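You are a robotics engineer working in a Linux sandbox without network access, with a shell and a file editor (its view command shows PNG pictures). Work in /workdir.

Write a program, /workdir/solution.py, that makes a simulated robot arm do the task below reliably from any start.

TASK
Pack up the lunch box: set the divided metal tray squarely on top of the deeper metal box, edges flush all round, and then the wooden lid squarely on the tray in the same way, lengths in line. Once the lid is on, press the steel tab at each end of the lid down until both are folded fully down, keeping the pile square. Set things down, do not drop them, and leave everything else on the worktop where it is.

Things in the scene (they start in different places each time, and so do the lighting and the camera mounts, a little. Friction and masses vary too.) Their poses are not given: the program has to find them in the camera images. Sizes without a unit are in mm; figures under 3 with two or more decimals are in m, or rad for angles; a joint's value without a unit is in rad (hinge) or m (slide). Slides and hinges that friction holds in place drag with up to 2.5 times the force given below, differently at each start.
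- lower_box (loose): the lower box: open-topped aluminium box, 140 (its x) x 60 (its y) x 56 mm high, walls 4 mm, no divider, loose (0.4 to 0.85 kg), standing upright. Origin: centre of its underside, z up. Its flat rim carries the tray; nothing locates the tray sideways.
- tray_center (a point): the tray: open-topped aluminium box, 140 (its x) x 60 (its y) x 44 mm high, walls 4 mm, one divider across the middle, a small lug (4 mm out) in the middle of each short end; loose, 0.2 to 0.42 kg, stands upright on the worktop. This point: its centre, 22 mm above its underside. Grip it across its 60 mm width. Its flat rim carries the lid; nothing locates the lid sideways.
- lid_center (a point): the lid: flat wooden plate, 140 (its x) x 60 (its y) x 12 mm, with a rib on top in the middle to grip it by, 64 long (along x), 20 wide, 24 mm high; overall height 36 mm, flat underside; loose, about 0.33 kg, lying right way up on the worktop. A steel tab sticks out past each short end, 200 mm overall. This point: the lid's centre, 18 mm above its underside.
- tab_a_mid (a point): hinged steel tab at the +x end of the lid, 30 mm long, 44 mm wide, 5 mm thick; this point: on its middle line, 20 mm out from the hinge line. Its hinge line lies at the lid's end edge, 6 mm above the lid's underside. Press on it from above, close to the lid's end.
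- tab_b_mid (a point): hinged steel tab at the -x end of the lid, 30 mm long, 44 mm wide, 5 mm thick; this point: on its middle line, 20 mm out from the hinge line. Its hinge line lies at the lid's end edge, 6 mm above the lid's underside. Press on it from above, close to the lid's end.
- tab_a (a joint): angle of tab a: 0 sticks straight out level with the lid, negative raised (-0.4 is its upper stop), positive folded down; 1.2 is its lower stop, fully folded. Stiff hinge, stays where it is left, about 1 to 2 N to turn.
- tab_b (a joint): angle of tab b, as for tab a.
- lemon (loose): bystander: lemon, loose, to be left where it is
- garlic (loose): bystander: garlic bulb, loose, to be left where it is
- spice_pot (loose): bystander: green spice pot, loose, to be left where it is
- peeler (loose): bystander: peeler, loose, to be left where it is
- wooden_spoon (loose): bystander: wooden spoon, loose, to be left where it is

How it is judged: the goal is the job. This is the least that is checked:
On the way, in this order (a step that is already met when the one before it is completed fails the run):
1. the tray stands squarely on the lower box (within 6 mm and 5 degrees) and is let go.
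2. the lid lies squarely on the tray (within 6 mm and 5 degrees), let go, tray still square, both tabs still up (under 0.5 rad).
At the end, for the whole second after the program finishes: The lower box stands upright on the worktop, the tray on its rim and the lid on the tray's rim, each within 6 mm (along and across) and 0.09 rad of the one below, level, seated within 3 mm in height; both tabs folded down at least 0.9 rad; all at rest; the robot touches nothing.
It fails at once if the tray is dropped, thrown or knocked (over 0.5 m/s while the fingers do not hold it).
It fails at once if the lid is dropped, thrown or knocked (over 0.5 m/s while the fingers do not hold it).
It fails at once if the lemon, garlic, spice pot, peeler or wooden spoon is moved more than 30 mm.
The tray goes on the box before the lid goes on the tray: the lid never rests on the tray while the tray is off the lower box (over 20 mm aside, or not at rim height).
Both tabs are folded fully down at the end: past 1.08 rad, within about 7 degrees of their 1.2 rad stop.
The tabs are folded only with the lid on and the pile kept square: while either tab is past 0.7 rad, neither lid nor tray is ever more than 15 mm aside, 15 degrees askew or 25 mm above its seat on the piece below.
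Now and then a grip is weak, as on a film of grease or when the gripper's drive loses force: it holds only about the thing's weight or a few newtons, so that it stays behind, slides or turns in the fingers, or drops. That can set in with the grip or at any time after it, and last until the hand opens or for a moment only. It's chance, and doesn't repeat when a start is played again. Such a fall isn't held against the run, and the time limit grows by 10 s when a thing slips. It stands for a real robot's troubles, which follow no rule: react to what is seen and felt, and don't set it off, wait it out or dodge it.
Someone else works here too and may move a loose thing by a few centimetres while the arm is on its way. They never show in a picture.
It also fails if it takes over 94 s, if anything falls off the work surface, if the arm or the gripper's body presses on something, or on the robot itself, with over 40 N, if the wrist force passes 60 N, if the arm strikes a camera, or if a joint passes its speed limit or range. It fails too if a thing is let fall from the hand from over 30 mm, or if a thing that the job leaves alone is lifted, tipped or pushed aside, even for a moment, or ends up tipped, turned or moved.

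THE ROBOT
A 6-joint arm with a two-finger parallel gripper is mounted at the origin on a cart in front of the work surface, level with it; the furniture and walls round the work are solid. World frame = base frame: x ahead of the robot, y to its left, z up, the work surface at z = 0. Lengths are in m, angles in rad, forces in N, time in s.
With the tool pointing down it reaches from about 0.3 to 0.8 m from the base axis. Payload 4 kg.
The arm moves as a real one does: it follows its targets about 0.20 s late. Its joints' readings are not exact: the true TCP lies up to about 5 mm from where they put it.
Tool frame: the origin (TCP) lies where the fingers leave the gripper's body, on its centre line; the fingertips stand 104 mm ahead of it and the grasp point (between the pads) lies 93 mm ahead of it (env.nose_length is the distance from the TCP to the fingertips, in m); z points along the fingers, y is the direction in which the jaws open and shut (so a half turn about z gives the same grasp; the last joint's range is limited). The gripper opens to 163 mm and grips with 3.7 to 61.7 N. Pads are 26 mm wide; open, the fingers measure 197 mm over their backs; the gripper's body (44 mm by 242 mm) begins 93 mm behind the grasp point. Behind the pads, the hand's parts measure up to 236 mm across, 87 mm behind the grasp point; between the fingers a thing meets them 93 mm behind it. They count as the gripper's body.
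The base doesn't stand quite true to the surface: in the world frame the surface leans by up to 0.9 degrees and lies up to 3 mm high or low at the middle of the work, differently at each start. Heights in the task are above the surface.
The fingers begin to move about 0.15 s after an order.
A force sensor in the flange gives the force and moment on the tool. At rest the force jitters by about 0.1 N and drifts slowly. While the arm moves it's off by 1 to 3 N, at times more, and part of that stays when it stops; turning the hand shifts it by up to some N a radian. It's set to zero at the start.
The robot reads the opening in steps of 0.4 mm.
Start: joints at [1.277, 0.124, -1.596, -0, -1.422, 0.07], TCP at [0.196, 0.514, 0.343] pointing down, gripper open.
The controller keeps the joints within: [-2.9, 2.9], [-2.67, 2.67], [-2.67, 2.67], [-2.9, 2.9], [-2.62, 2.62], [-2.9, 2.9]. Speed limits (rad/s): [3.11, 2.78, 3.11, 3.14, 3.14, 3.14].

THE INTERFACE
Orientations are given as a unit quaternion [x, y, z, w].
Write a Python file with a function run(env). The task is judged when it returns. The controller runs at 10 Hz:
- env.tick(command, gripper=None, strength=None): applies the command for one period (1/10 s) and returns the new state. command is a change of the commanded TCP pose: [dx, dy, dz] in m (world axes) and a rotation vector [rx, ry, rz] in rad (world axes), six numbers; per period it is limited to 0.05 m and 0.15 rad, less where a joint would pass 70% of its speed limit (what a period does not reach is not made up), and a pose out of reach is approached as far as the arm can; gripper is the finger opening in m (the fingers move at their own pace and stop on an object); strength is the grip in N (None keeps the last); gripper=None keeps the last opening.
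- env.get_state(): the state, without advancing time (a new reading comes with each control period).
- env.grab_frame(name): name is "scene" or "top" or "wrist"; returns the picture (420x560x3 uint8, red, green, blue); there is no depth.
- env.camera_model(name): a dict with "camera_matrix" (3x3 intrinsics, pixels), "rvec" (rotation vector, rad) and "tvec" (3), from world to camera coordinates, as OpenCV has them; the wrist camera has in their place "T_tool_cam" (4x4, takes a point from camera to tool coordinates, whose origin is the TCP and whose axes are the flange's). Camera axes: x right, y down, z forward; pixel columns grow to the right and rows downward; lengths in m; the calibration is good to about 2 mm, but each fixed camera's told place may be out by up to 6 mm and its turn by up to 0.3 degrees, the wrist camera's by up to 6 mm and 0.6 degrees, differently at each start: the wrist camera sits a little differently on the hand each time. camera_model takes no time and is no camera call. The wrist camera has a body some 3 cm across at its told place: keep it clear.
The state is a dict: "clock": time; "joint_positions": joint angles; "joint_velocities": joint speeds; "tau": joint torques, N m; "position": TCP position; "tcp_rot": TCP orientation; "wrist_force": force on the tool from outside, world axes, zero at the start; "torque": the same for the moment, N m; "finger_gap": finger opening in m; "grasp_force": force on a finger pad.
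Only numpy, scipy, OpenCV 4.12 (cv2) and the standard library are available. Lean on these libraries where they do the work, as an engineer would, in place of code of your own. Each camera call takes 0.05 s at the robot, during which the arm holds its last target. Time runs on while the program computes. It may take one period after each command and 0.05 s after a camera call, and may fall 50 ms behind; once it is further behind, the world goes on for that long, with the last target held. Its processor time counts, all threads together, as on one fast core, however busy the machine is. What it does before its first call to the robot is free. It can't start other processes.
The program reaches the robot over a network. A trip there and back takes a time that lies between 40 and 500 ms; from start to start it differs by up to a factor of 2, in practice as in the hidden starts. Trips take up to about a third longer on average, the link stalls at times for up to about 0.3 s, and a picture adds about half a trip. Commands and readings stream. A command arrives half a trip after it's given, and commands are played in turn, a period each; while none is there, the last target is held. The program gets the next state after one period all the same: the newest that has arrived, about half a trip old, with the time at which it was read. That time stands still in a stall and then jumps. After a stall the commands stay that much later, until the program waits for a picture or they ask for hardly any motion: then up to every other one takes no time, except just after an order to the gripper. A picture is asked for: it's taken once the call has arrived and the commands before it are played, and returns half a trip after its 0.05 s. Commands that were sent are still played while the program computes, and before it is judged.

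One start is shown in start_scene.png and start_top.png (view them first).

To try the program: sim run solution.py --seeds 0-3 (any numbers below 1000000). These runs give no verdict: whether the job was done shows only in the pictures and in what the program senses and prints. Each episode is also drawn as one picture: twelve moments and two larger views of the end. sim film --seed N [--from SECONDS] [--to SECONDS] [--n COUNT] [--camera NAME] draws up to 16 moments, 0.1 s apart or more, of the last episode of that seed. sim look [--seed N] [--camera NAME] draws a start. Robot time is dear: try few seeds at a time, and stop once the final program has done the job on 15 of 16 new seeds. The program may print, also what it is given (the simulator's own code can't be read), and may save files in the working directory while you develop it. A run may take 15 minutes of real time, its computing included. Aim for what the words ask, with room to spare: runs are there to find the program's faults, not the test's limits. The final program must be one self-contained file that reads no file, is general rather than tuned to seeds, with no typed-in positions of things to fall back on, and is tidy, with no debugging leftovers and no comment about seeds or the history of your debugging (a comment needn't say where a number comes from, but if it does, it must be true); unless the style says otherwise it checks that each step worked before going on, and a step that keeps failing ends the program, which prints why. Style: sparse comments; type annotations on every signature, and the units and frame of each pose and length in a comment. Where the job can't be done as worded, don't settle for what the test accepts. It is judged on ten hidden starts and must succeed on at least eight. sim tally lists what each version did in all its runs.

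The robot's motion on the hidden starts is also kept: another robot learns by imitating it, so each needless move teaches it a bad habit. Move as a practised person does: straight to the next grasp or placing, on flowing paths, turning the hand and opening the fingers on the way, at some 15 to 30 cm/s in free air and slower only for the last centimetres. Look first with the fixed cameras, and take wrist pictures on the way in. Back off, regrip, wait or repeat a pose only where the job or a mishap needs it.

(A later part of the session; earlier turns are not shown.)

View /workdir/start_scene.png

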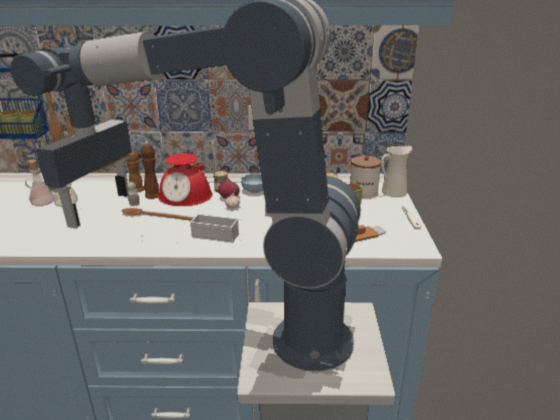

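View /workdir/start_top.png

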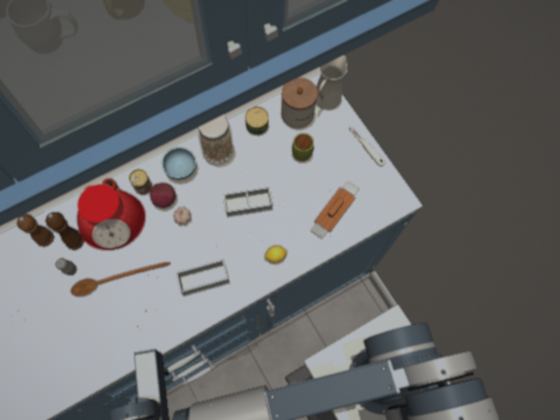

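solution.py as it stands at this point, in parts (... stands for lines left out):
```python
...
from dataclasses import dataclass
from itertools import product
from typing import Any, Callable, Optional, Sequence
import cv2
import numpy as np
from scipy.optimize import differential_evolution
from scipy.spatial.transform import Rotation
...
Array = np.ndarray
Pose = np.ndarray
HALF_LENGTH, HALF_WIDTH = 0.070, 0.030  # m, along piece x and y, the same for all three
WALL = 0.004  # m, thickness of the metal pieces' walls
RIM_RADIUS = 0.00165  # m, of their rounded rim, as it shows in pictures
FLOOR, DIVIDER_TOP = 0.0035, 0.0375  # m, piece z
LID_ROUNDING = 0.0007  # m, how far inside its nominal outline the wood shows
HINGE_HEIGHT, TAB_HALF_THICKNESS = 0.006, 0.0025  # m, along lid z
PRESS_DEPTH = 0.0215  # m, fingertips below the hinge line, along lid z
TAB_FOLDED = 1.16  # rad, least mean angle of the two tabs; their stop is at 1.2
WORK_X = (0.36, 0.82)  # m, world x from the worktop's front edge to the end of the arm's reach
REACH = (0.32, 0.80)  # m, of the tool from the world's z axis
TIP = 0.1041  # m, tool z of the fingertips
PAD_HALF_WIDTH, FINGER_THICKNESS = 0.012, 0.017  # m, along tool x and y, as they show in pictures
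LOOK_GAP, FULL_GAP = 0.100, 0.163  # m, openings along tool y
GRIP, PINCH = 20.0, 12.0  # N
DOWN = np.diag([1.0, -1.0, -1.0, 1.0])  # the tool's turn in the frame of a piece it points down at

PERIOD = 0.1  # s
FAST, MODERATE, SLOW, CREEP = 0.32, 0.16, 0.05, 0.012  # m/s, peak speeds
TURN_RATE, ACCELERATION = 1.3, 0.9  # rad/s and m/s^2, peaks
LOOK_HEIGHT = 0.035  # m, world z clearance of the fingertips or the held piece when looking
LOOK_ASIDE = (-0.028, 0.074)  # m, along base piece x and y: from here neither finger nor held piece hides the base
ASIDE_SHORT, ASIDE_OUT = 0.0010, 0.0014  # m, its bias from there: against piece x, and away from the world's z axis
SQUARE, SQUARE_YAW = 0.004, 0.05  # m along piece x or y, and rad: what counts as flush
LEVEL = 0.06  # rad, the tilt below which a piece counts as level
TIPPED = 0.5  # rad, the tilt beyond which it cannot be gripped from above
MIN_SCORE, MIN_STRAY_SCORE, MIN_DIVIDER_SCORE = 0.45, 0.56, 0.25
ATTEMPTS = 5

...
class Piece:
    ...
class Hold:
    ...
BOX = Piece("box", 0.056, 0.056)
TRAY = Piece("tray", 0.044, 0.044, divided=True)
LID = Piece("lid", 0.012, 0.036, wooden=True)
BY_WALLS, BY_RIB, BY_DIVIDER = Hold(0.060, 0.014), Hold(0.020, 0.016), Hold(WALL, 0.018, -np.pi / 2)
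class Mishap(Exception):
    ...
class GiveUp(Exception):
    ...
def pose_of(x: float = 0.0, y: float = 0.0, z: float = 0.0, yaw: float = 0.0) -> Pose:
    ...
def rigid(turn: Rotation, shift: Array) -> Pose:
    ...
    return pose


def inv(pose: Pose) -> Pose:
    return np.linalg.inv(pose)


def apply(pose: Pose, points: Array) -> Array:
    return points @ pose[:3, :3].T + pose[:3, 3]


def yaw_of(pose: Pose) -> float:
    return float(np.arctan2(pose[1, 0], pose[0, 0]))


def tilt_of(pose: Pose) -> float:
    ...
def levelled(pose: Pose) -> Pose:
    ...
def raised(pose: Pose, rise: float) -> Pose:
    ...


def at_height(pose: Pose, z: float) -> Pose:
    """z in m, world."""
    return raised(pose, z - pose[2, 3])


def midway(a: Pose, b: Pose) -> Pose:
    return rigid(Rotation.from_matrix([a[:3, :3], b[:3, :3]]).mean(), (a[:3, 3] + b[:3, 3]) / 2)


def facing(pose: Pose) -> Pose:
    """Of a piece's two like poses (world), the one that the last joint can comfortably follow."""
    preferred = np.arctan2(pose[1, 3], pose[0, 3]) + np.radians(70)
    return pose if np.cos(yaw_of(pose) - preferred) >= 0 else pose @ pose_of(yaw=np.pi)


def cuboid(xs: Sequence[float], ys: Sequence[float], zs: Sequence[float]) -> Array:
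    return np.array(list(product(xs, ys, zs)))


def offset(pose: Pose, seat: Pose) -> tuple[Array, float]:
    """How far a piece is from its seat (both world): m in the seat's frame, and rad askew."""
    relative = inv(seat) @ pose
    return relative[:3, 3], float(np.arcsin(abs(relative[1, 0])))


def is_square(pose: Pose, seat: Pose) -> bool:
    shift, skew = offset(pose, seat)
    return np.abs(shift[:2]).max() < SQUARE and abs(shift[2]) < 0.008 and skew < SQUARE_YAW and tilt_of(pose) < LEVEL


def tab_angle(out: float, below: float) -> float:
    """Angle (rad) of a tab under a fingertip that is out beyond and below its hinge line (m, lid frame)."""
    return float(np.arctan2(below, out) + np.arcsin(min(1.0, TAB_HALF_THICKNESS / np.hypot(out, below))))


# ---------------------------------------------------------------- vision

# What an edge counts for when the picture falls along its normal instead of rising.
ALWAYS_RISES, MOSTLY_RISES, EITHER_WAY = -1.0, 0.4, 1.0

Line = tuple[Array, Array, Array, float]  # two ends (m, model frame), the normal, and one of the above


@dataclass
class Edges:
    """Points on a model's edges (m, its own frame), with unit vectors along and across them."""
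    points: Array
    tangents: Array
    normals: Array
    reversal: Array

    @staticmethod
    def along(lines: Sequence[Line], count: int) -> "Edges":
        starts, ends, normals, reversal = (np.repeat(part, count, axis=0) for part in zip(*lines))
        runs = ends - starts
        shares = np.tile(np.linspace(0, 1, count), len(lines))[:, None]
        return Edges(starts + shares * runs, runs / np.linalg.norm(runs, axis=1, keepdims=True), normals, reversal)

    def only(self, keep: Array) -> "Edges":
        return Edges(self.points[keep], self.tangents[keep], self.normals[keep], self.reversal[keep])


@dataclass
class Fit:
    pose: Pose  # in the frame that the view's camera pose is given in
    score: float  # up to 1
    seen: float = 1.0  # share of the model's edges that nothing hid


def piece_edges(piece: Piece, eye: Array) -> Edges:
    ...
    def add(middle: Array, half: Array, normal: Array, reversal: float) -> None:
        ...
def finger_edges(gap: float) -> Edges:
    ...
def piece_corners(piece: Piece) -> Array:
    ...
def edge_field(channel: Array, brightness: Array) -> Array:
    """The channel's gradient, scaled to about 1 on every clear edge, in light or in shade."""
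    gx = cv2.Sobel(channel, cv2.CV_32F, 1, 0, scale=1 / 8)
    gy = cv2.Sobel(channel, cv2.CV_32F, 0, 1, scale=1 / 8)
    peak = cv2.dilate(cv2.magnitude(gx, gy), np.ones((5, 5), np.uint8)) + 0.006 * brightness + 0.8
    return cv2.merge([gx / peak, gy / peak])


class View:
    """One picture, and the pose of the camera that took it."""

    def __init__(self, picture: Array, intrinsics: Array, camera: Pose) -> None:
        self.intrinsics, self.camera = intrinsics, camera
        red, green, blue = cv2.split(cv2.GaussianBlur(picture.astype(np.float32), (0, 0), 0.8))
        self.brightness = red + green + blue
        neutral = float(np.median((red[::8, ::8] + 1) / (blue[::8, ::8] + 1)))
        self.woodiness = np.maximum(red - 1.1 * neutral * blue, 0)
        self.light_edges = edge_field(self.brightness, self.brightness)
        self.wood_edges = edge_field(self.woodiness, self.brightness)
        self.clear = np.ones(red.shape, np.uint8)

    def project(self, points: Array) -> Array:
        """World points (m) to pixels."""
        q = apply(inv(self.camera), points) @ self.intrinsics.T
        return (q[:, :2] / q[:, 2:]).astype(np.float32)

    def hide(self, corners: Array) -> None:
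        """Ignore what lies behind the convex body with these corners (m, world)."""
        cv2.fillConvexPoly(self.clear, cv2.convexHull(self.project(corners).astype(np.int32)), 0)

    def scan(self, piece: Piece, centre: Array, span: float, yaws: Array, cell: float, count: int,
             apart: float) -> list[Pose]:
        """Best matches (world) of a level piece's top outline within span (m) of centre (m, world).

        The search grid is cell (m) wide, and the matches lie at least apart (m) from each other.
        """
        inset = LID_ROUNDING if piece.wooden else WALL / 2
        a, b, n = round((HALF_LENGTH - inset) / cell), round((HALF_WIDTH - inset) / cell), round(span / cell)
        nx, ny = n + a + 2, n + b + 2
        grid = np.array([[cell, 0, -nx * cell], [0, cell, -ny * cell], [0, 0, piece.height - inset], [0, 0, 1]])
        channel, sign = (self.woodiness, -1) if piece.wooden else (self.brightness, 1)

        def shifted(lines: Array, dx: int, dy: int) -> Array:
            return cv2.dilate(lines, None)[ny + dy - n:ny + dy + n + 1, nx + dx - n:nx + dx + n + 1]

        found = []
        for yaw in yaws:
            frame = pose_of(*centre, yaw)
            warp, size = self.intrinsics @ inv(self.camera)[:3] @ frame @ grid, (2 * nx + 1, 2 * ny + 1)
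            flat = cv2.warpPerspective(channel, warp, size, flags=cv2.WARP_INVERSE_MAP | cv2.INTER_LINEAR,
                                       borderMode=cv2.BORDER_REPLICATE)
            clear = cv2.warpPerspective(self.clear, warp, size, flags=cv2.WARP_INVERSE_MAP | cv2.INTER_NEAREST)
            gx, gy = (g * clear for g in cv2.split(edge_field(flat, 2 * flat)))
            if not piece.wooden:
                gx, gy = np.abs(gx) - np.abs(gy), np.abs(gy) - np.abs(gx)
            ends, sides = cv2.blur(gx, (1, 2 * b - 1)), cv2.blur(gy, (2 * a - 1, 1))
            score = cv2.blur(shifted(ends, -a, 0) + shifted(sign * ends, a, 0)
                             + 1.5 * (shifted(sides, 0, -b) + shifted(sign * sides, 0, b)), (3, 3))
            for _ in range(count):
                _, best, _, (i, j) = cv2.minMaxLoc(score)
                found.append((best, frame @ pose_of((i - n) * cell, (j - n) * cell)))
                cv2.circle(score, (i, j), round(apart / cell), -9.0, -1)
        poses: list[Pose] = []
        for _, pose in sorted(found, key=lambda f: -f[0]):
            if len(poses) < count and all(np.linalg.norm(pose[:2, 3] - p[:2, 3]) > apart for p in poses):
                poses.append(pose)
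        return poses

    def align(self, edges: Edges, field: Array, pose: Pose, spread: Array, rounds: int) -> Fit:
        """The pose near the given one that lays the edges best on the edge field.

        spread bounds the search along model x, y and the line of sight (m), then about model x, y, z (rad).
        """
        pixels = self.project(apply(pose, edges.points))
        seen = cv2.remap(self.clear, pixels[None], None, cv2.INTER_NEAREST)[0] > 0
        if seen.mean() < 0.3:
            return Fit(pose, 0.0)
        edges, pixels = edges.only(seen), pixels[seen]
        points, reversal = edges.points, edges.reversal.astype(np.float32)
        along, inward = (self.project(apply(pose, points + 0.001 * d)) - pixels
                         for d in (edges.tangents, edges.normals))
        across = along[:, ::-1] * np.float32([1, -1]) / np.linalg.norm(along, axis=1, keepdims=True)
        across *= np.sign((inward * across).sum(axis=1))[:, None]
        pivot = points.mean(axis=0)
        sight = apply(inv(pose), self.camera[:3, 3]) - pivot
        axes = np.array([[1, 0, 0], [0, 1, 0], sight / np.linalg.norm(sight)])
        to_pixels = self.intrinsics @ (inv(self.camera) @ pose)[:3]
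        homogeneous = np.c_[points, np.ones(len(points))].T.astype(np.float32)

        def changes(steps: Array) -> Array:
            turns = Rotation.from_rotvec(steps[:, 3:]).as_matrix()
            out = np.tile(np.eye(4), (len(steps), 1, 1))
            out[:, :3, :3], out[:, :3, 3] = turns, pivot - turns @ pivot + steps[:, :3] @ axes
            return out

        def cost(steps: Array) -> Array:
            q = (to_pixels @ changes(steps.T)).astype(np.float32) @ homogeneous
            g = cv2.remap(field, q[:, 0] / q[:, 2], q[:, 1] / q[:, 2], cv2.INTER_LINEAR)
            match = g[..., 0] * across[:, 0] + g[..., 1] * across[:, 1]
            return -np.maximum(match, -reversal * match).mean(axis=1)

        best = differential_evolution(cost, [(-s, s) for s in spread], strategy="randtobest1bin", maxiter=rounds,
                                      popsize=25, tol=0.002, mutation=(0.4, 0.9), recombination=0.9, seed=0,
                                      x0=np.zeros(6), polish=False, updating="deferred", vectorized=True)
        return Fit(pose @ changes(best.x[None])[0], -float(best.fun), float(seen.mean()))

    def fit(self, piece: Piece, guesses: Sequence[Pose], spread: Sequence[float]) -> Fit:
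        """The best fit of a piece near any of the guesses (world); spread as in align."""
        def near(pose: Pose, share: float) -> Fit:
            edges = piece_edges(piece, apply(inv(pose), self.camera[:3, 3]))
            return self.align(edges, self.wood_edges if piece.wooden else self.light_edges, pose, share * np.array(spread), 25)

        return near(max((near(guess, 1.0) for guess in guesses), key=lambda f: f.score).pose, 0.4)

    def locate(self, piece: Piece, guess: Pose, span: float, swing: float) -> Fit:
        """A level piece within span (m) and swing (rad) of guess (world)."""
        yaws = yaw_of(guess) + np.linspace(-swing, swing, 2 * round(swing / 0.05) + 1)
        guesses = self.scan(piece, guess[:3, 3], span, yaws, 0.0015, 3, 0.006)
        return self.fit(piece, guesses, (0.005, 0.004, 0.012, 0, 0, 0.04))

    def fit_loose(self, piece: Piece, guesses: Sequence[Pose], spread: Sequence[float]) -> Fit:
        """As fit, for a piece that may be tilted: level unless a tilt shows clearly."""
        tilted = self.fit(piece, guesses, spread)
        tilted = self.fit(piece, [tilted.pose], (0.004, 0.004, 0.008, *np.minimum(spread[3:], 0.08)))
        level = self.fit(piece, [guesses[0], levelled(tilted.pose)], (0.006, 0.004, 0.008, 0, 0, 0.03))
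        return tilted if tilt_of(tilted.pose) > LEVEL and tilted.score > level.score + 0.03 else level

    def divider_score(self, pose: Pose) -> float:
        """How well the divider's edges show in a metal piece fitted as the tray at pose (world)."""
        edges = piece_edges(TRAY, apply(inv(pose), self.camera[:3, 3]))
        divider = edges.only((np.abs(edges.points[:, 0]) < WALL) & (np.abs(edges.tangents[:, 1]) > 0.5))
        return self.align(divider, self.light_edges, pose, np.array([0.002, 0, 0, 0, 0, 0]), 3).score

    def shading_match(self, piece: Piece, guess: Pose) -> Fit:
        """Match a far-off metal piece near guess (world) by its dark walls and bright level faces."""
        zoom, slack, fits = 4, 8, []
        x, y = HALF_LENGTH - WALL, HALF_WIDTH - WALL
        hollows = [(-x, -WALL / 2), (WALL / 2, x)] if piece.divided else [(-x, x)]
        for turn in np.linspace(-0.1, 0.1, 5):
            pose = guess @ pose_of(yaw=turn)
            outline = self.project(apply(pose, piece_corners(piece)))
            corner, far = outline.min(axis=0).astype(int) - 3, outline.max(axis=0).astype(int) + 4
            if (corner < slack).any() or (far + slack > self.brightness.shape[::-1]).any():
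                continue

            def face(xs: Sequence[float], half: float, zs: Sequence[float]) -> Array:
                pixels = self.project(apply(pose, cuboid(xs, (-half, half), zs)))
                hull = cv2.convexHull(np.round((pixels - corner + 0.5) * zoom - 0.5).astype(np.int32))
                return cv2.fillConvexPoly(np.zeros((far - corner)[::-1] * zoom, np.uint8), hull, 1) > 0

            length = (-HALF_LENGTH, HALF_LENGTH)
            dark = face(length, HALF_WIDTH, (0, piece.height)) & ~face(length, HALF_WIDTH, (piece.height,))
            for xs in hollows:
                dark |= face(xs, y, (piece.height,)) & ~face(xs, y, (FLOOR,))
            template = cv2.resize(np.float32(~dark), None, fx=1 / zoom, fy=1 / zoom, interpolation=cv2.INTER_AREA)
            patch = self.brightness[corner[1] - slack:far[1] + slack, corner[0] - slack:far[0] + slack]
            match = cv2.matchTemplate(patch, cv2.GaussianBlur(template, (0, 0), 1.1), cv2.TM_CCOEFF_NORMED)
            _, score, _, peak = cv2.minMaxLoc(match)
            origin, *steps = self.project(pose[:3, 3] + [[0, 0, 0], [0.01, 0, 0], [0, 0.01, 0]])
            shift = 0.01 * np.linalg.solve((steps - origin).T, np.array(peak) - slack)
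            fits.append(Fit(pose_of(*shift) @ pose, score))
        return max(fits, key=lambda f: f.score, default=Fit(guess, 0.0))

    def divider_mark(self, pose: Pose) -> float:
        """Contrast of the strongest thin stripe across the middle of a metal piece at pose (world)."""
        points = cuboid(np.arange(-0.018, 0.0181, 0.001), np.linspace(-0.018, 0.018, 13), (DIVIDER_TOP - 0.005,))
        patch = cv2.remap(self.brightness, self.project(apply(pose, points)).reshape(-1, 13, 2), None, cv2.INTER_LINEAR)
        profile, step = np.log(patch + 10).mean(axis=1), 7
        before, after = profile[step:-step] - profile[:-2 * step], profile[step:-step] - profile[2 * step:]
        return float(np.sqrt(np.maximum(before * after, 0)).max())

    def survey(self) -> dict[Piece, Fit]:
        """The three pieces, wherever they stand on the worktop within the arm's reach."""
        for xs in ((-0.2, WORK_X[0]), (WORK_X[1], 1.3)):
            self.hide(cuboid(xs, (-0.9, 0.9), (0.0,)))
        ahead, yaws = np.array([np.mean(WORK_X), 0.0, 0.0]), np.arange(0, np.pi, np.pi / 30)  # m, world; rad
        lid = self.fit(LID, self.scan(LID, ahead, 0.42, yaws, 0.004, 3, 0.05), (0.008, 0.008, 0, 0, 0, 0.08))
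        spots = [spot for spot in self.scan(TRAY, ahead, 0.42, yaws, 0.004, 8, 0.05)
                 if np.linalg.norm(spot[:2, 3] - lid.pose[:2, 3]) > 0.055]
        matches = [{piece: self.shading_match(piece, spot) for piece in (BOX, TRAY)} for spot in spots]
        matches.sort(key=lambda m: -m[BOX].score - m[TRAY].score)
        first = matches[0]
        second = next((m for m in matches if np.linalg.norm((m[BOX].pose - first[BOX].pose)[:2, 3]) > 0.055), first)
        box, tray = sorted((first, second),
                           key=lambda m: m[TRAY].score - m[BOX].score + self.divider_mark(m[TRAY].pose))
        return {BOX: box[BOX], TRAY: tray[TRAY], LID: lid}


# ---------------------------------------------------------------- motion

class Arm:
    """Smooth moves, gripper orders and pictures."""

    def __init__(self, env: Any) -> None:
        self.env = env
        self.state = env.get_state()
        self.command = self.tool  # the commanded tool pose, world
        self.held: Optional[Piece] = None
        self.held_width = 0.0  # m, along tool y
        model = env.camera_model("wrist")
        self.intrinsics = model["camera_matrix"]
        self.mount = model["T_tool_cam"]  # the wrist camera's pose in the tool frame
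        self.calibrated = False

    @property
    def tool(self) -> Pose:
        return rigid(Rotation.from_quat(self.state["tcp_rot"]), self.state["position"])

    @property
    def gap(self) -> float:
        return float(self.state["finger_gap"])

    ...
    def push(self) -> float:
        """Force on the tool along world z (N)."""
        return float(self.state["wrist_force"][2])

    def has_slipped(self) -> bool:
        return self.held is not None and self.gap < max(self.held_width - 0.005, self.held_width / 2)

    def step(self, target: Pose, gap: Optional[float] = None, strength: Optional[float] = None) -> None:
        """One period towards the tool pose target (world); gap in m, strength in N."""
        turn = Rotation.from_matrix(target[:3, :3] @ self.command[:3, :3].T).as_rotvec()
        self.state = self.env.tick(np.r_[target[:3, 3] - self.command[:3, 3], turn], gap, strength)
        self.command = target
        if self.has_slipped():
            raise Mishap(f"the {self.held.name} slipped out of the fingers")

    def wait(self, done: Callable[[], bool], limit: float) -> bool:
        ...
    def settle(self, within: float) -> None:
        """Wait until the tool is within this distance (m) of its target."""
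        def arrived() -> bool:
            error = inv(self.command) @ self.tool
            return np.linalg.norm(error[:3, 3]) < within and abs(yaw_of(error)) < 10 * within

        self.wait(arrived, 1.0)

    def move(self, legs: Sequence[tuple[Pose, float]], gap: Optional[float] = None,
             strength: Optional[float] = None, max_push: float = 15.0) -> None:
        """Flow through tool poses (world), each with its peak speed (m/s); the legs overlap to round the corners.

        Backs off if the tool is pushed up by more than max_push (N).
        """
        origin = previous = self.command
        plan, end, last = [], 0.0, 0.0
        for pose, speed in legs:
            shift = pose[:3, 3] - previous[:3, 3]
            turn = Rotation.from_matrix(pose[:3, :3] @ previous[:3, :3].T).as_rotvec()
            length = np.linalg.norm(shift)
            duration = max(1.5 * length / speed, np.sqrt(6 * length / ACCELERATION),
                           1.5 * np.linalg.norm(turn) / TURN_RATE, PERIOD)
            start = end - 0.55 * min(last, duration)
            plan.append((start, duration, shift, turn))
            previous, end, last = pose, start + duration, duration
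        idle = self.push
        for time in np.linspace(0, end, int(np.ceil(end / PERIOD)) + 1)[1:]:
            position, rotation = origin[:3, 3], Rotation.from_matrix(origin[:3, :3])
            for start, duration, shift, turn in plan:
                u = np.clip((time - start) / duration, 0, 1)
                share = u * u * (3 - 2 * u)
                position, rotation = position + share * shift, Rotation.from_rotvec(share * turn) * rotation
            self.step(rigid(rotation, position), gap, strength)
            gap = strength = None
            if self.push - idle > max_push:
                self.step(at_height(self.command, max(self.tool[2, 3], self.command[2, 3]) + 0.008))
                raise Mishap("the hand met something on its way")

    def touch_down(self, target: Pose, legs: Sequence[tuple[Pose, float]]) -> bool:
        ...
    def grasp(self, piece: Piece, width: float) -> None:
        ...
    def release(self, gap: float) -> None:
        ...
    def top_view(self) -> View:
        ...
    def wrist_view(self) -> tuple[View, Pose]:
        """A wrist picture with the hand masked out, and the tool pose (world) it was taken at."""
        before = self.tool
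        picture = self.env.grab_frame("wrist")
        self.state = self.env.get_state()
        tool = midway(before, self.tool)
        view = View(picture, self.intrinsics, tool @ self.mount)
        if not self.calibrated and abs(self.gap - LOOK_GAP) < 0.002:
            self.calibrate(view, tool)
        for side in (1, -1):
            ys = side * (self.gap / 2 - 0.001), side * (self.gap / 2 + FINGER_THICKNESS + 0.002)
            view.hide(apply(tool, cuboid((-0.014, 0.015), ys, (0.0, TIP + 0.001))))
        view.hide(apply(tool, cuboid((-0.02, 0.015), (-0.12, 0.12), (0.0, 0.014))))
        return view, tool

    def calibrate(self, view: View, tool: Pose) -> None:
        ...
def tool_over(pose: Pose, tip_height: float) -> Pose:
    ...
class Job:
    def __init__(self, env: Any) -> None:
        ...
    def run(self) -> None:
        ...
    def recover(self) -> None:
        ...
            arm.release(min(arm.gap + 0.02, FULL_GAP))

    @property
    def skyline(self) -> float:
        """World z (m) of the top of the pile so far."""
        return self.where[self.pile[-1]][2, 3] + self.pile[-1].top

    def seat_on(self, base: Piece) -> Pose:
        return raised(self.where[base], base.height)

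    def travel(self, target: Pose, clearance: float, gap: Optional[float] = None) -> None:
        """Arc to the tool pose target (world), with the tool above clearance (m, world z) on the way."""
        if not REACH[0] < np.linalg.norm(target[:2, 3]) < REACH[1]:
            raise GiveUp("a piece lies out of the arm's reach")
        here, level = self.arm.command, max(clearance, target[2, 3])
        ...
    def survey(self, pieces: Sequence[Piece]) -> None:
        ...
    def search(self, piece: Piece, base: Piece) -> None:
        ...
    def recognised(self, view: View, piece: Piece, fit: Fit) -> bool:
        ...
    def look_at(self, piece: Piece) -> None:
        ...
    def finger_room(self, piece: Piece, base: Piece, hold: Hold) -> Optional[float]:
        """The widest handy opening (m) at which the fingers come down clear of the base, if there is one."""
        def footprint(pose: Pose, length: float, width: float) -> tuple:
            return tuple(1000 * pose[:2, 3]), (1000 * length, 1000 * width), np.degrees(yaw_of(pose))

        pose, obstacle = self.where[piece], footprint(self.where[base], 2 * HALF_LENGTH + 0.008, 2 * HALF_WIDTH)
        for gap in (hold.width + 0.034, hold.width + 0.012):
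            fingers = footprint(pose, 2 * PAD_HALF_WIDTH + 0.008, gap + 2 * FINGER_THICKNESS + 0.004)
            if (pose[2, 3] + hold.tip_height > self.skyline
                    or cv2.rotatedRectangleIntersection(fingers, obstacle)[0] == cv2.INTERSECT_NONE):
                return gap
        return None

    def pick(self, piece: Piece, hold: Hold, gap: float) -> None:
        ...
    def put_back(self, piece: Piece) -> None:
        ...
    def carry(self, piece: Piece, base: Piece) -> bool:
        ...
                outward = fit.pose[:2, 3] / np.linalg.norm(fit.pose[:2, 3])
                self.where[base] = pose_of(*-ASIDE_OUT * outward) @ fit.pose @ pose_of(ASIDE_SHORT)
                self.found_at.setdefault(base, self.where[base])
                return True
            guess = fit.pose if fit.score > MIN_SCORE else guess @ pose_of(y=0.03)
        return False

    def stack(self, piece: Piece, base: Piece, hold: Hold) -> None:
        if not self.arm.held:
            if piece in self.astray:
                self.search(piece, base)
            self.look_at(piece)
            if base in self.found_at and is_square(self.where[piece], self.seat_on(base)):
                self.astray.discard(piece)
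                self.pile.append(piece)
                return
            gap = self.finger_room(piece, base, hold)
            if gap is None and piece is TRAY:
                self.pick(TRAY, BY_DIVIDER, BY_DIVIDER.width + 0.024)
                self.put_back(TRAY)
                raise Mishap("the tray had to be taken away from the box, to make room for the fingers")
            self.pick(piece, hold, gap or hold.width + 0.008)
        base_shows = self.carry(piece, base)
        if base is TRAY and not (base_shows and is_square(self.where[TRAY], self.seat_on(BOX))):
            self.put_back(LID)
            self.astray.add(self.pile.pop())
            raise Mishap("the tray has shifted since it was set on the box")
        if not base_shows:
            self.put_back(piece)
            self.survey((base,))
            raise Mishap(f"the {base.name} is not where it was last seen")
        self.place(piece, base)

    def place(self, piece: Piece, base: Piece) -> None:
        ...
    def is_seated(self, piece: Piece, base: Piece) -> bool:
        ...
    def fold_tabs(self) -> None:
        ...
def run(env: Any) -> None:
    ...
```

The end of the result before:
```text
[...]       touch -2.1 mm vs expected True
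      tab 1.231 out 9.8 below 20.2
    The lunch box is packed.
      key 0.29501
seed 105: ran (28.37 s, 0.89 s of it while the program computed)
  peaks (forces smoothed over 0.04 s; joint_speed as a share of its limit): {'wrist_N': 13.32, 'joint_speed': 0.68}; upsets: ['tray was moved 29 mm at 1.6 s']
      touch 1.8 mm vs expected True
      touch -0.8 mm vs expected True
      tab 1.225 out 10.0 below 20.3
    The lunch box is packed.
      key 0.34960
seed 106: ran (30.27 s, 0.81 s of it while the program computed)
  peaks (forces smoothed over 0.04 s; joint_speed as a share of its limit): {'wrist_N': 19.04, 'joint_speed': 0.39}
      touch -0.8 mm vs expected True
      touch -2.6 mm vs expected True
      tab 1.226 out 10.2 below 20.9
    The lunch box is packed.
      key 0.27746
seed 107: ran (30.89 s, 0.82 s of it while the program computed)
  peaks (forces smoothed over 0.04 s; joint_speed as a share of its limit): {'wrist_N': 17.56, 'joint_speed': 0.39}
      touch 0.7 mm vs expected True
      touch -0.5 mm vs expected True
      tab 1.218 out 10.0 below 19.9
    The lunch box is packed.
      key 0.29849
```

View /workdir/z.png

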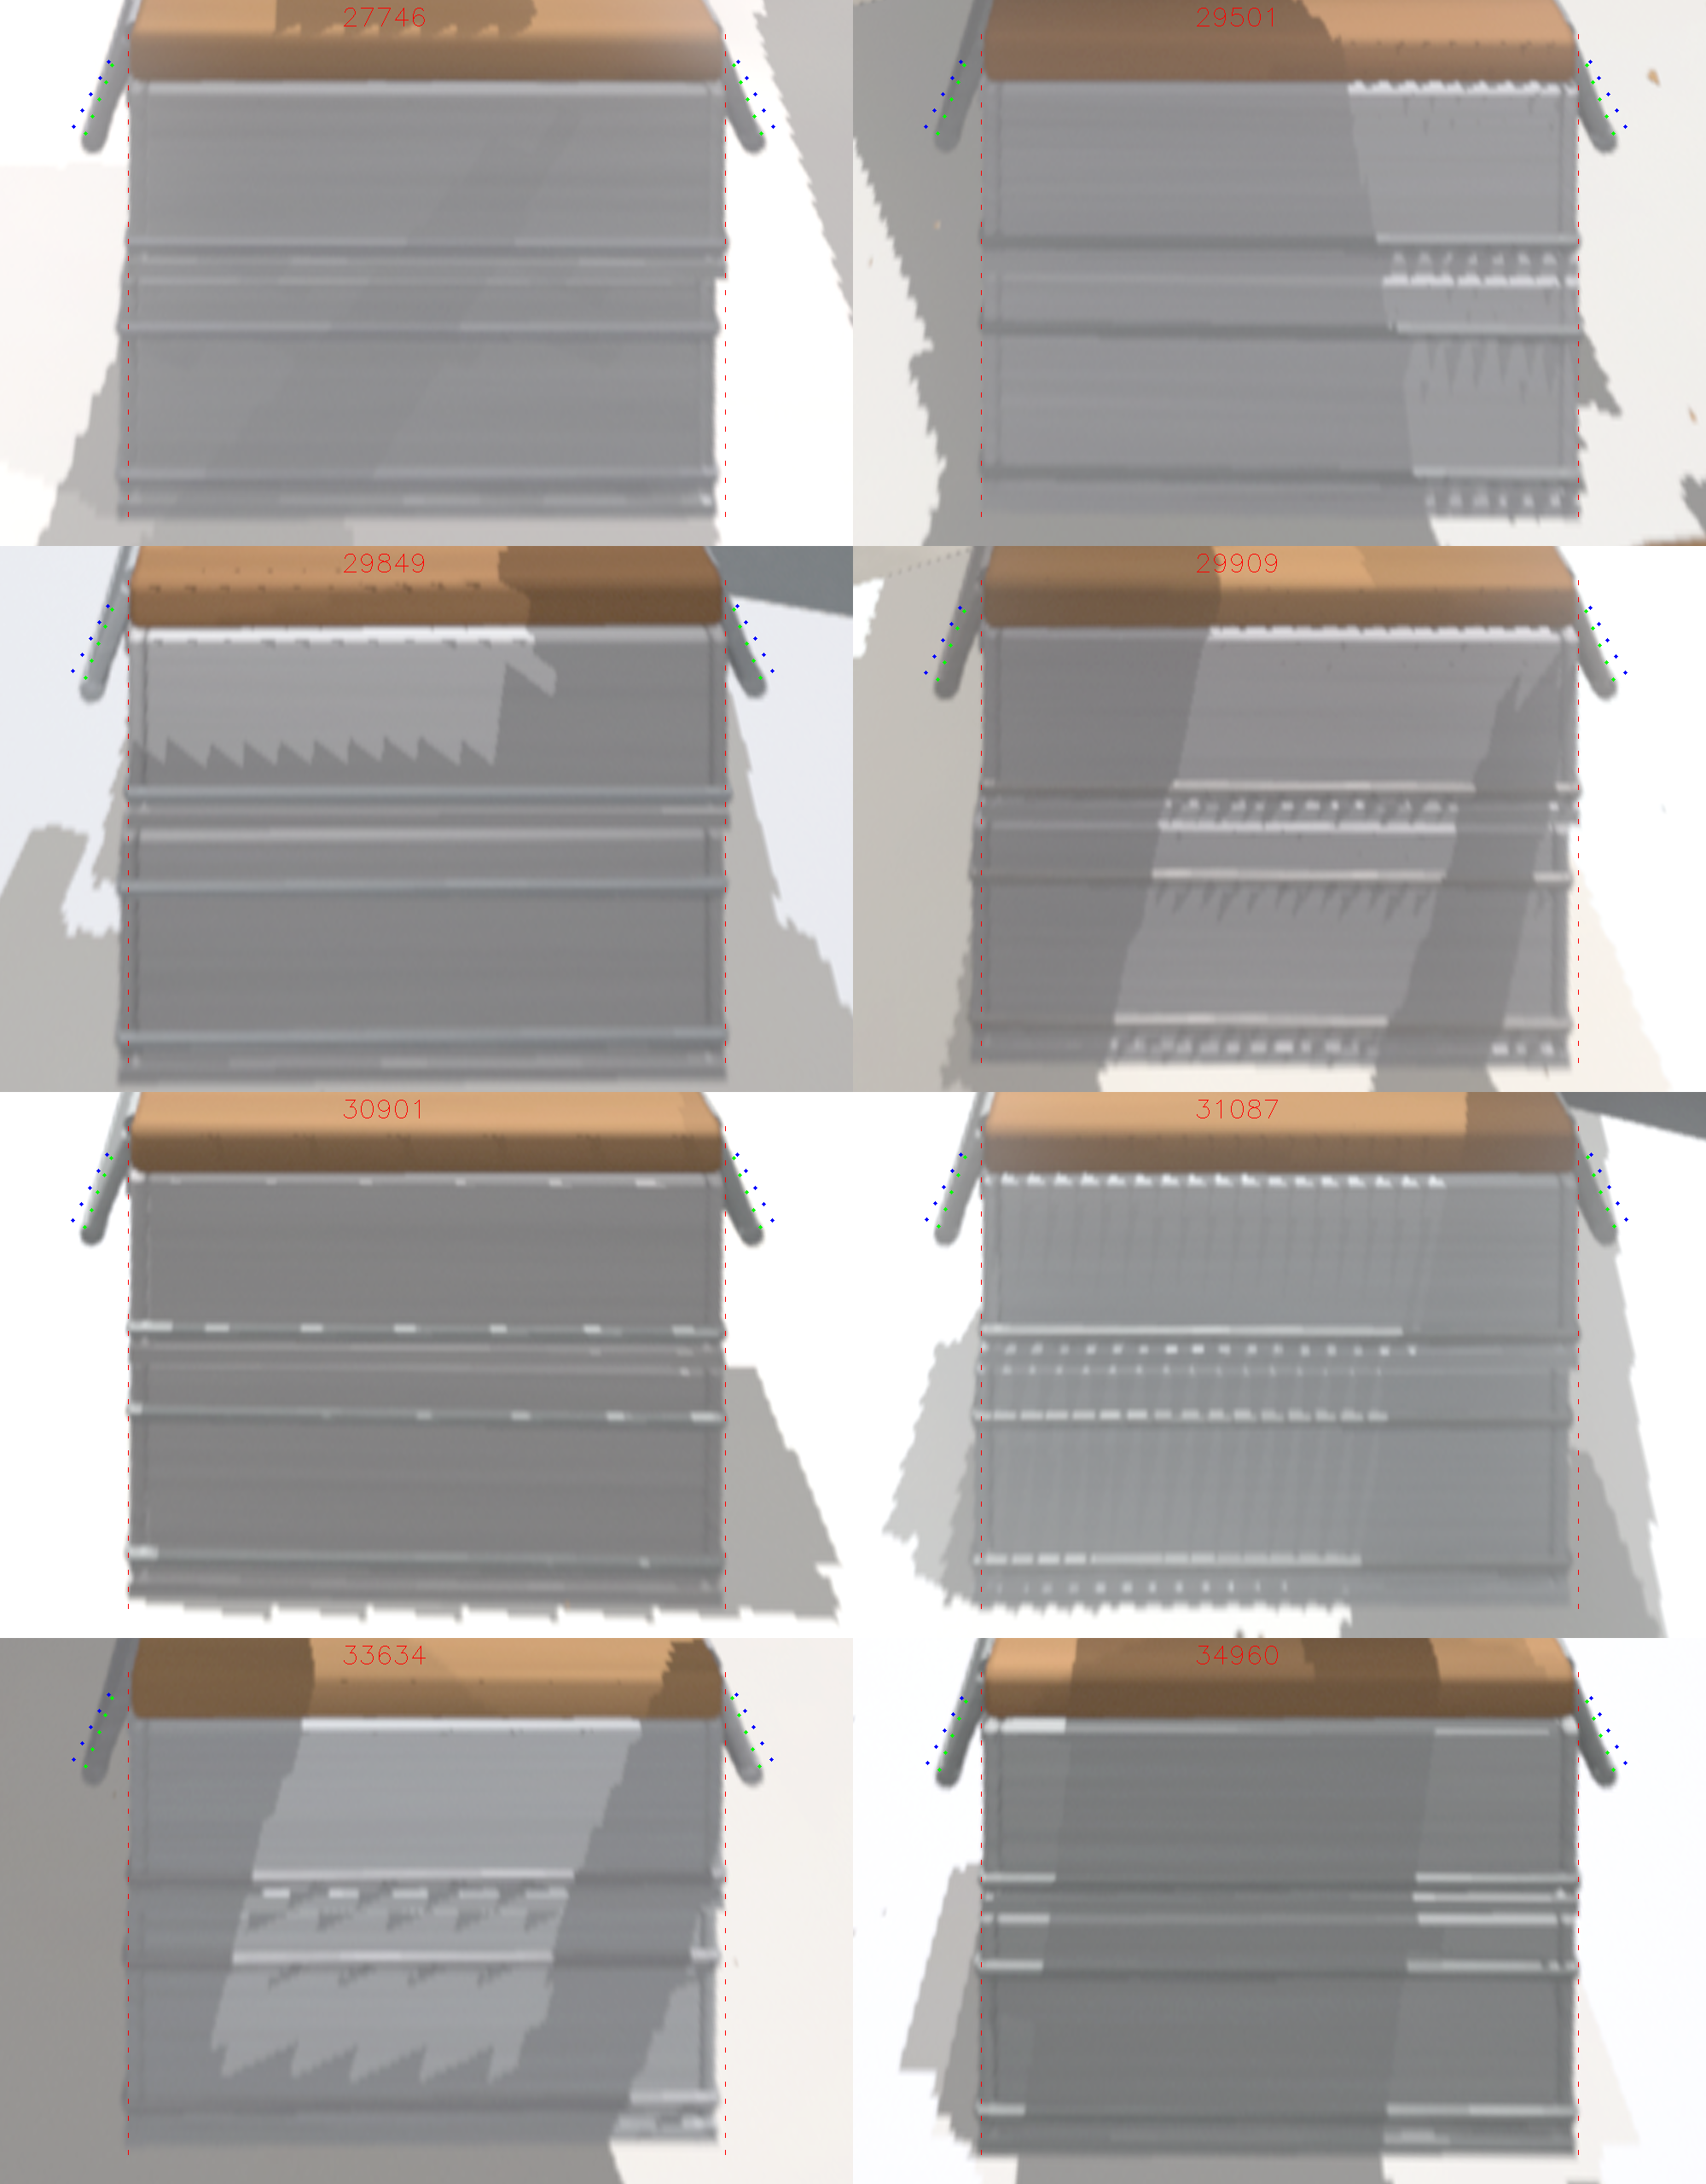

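```bash
cd /workdir; python3 - <<'E'
s=open('solution.py').read()
def rep(a,b,n=1):
    global s
    assert s.count(a)>=1,a
    s=s.replace(a,b)
rep('''gap: Optional[float] = None,
             strength: Optional[float] = None, max_push: float = 15.0) -> None:''','''gap: Optional[float] = None, max_push: float = 15.0) -> None:''')
rep("        Backs off if the tool is pushed up by more than max_push (N).","        The fingers go to gap (m) on the way. Backs off if the tool is pushed up by more than max_push (N).")
rep("            self.step(rigid(rotation, position), gap, strength)\n            gap = strength = None\n","            self.step(rigid(rotation, position), gap)\n            gap = None\n")
rep('''def offset(pose: Pose, seat: Pose) -> tuple[Array, float]:
    """How far a piece is from its seat (both world): m in the seat's frame, and rad askew."""
    relative = inv(seat) @ pose
    return relative[:3, 3], float(np.arcsin(abs(relative[1, 0])))


def is_square(pose: Pose, seat: Pose) -> bool:
    shift, skew = offset(pose, seat)
''','''def is_square(pose: Pose, seat: Pose) -> bool:
    """Whether a piece at pose (world) lies flush and level on seat (world)."""
    relative = inv(seat) @ pose
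    shift, skew = relative[:3, 3], np.arcsin(abs(relative[1, 0]))  # m in the seat's frame; rad
''')
rep('''zs: Sequence[float]) -> Array:
    return np.array(list(''','''zs: Sequence[float]) -> Array:
    """Every point (m, the caller's frame) with one of each of these coordinates."""
    return np.array(list(''')
rep('''def apply(pose: Pose, points: Array) -> Array:
''','''def apply(pose: Pose, points: Array) -> Array:
    """Points (m) from the pose's own frame to its parent frame."""
''')
rep('''def midway(a: Pose, b: Pose) -> Pose:
''','''def midway(a: Pose, b: Pose) -> Pose:
    """The pose halfway between two (world)."""
''')
rep('''    def tool(self) -> Pose:
''','''    def tool(self) -> Pose:
        """The tool's pose as read (world)."""
''')
rep('''    def gap(self) -> float:
''','''    def gap(self) -> float:
        """The opening as read (m, along tool y)."""
''')
rep('''    def seat_on(self, base: Piece) -> Pose:
''','''    def seat_on(self, base: Piece) -> Pose:
        """Pose (world) of a piece that lies squarely on base."""
''')
rep('''        def footprint(pose: Pose, length: float, width: float) -> tuple:
''','''        def footprint(pose: Pose, length: float, width: float) -> tuple:
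            """OpenCV's rotated rectangle (mm and degrees, world) for a pose (world) and its sizes (m)."""
''')
rep('''    def stack(self, piece: Piece, base: Piece, hold: Hold) -> None:
''','''    def stack(self, piece: Piece, base: Piece, hold: Hold) -> None:
        """Set a piece squarely on its base, picking it up first unless it is still in hand."""
''')
rep("        tool = midway(before, self.tool)\n","        tool = midway(before, self.tool)  # the picture is taken between the two readings\n")
rep('"""One picture, and the pose of the camera that took it."""','"""One picture, and the pose (world) of the camera that took it."""')
rep("    pose: Pose  # in the frame that the view's camera pose is given in","    pose: Pose  # world")
rep("ASIDE_SHORT, ASIDE_OUT = 0.0010, 0.0014  # m, its bias from there: against piece x, and away from the world's z axis","ASIDE_SHORT, ASIDE_OUT = 0.0010, 0.0014  # m, error of that view: along piece -x, and away from the world's z axis")
open('solution.py','w').write(s)
E
sed -n 1,140p solution.py; awk 'length>120' solution.py; python3 -m pyflakes solution.py 2>/dev/null; sim run solution.py --seeds 200-207
```

```text
"""Pack the lunch box: tray on the box, lid on the tray, then fold both tabs down.

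Lengths are in m, angles in rad, forces in N, times in s. A Pose is a 4x4 matrix that takes points from
a thing's own frame to the world frame, unless its comment names another. A piece's own frame has its
origin at the centre of its underside, x along its length and z up.
"""
from dataclasses import dataclass
from itertools import product
from typing import Any, Callable, Optional, Sequence

import cv2
import numpy as np
from scipy.optimize import differential_evolution
from scipy.spatial.transform import Rotation

cv2.setNumThreads(1)

Array = np.ndarray
Pose = np.ndarray

HALF_LENGTH, HALF_WIDTH = 0.070, 0.030  # m, along piece x and y, the same for all three
WALL = 0.004  # m, thickness of the metal pieces' walls
RIM_RADIUS = 0.00165  # m, of their rounded rim, as it shows in pictures
FLOOR, DIVIDER_TOP = 0.0035, 0.0375  # m, piece z
LID_ROUNDING = 0.0007  # m, how far inside its nominal outline the wood shows
HINGE_HEIGHT, TAB_HALF_THICKNESS = 0.006, 0.0025  # m, along lid z
PRESS_DEPTH = 0.0215  # m, fingertips below the hinge line, along lid z
TAB_FOLDED = 1.16  # rad, least mean angle of the two tabs; their stop is at 1.2
WORK_X = (0.36, 0.82)  # m, world x from the worktop's front edge to the end of the arm's reach
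REACH = (0.32, 0.80)  # m, of the tool from the world's z axis

TIP = 0.1041  # m, tool z of the fingertips
PAD_HALF_WIDTH, FINGER_THICKNESS = 0.012, 0.017  # m, along tool x and y, as they show in pictures
LOOK_GAP, FULL_GAP = 0.100, 0.163  # m, openings along tool y
GRIP, PINCH = 20.0, 12.0  # N
DOWN = np.diag([1.0, -1.0, -1.0, 1.0])  # the tool's turn in the frame of a piece it points down at

PERIOD = 0.1  # s
FAST, MODERATE, SLOW, CREEP = 0.32, 0.16, 0.05, 0.012  # m/s, peak speeds
TURN_RATE, ACCELERATION = 1.3, 0.9  # rad/s and m/s^2, peaks
LOOK_HEIGHT = 0.035  # m, world z clearance of the fingertips or the held piece when looking
LOOK_ASIDE = (-0.028, 0.074)  # m, along base piece x and y: from here neither finger nor held piece hides the base
ASIDE_SHORT, ASIDE_OUT = 0.0010, 0.0014  # m, error of that view: along piece -x, and away from the world's z axis
SQUARE, SQUARE_YAW = 0.004, 0.05  # m along piece x or y, and rad: what counts as flush
LEVEL = 0.06  # rad, the tilt below which a piece counts as level
TIPPED = 0.5  # rad, the tilt beyond which it cannot be gripped from above
MIN_SCORE, MIN_STRAY_SCORE, MIN_DIVIDER_SCORE = 0.45, 0.56, 0.25
ATTEMPTS = 5


@dataclass(frozen=True)
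class Piece:
    name: str
    height: float  # m, piece z of the rim, or of the top of the lid's plate
    top: float  # m, piece z of its highest part
    wooden: bool = False
    divided: bool = False


@dataclass(frozen=True)
class Hold:
    """A way to grip a piece from above, about its middle."""
    width: float  # m, along tool y, of the gripped part
    tip_height: float  # m, piece z of the fingertips
    turn: float = 0.0  # rad about piece z; at 0 the jaws close across the piece's width


BOX = Piece("box", 0.056, 0.056)
TRAY = Piece("tray", 0.044, 0.044, divided=True)
LID = Piece("lid", 0.012, 0.036, wooden=True)
BY_WALLS, BY_RIB, BY_DIVIDER = Hold(0.060, 0.014), Hold(0.020, 0.016), Hold(WALL, 0.018, -np.pi / 2)


class Mishap(Exception):
    """A step went wrong and may be tried again."""


class GiveUp(Exception):
    """The job cannot be finished."""


# ---------------------------------------------------------------- geometry

def pose_of(x: float = 0.0, y: float = 0.0, z: float = 0.0, yaw: float = 0.0) -> Pose:
    """A shift (m) and a turn about z (rad) in the parent frame."""
    c, s = np.cos(yaw), np.sin(yaw)
    return np.array([[c, -s, 0, x], [s, c, 0, y], [0, 0, 1, z], [0, 0, 0, 1.0]])


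def rigid(turn: Rotation, shift: Array) -> Pose:
    """shift in m, in the parent frame."""
    pose = np.eye(4)
    pose[:3, :3], pose[:3, 3] = turn.as_matrix(), shift
    return pose


def inv(pose: Pose) -> Pose:
    return np.linalg.inv(pose)


def apply(pose: Pose, points: Array) -> Array:
    """Points (m) from the pose's own frame to its parent frame."""
    return points @ pose[:3, :3].T + pose[:3, 3]


def yaw_of(pose: Pose) -> float:
    return float(np.arctan2(pose[1, 0], pose[0, 0]))


def tilt_of(pose: Pose) -> float:
    return float(np.arccos(min(1.0, abs(pose[2, 2]))))


def levelled(pose: Pose) -> Pose:
    return pose_of(*pose[:3, 3], yaw_of(pose))


def raised(pose: Pose, rise: float) -> Pose:
    """rise in m along world z."""
    return pose_of(z=rise) @ pose


def at_height(pose: Pose, z: float) -> Pose:
    """z in m, world."""
    return raised(pose, z - pose[2, 3])


def midway(a: Pose, b: Pose) -> Pose:
    """The pose halfway between two (world)."""
    return rigid(Rotation.from_matrix([a[:3, :3], b[:3, :3]]).mean(), (a[:3, 3] + b[:3, 3]) / 2)


def facing(pose: Pose) -> Pose:
    """Of a piece's two like poses (world), the one that the last joint can comfortably follow."""
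    preferred = np.arctan2(pose[1, 3], pose[0, 3]) + np.radians(70)
    return pose if np.cos(yaw_of(pose) - preferred) >= 0 else pose @ pose_of(yaw=np.pi)


def cuboid(xs: Sequence[float], ys: Sequence[float], zs: Sequence[float]) -> Array:
    """Every point (m, the caller's frame) with one of each of these coordinates."""
            return self.align(edges, self.wood_edges if piece.wooden else self.light_edges, pose, share * np.array(spread), 25)
seed 200: ran (28.17 s, 0.78 s of it while the program computed)
  peaks (forces smoothed over 0.04 s; joint_speed as a share of its limit): {'wrist_N': 12.67, 'joint_speed': 0.39}
  printed:
    The lunch box is packed.
seed 201: ran (29.02 s, 0.93 s of it while the program computed)
  peaks (forces smoothed over 0.04 s; joint_speed as a share of its limit): {'wrist_N': 14.21, 'joint_speed': 0.39}
  printed:
    At 6.2 s, trying to set the tray on the box: the tray slipped out of the fingers.
    The lunch box is packed.
seed 202: ran (27.9 s, 0.83 s of it while the program computed)
  peaks (forces smoothed over 0.04 s; joint_speed as a share of its limit): {'wrist_N': 12.15, 'joint_speed': 0.4}
  printed:
    The lunch box is packed.
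seed 203: ran (26.82 s, 0.86 s of it while the program computed)
  peaks (forces smoothed over 0.04 s; joint_speed as a share of its limit): {'wrist_N': 10.99, 'joint_speed': 0.39}; upsets: ['tray was moved 23 mm at 3.1 s']
  printed:
    The lunch box is packed.
seed 204: ran (24.36 s, 0.88 s of it while the program computed)
  peaks (forces smoothed over 0.04 s; joint_speed as a share of its limit): {'wrist_N': 17.54, 'joint_speed': 0.39}
  printed:
    The lunch box is packed.
seed 205: ran (27.91 s, 1.08 s of it while the program computed)
  peaks (forces smoothed over 0.04 s; joint_speed as a share of its limit): {'wrist_N': 19.69, 'joint_speed': 0.39}; upsets: ['tray was moved 21 mm at 1.7 s']
  printed:
    The lunch box is packed.
seed 206: ran (28.47 s, 0.91 s of it while the program computed)
  peaks (forces smoothed over 0.04 s; joint_speed as a share of its limit): {'wrist_N': 12.89, 'joint_speed': 0.39}; upsets: ['tray was moved 22 mm at 1.7 s']
  printed:
    At 4.8 s, trying to set the tray on the box: the tray slipped out of the fingers.
    The lunch box is packed.
seed 207: ran (29.82 s, 0.71 s of it while the program computed)
  peaks (forces smoothed over 0.04 s; joint_speed as a share of its limit): {'wrist_N': 17.89, 'joint_speed': 0.39}; upsets: ['tray was moved 16 mm at 2.3 s']
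  printed:
    The lunch box is packed.
seed 200 drawn, picture: /workdir/pics/film_52_200.png
seed 201 drawn, picture: /workdir/pics/film_52_201.png
seed 202 drawn, picture: /workdir/pics/film_52_202.png
seed 203 drawn, picture: /workdir/pics/film_52_203.png
seed 204 drawn, picture: /workdir/pics/film_52_204.png
seed 205 drawn, picture: /workdir/pics/film_52_205.png
seed 206 drawn, picture: /workdir/pics/film_52_206.png
seed 207 drawn, picture: /workdir/pics/film_52_207.png
8 run
```

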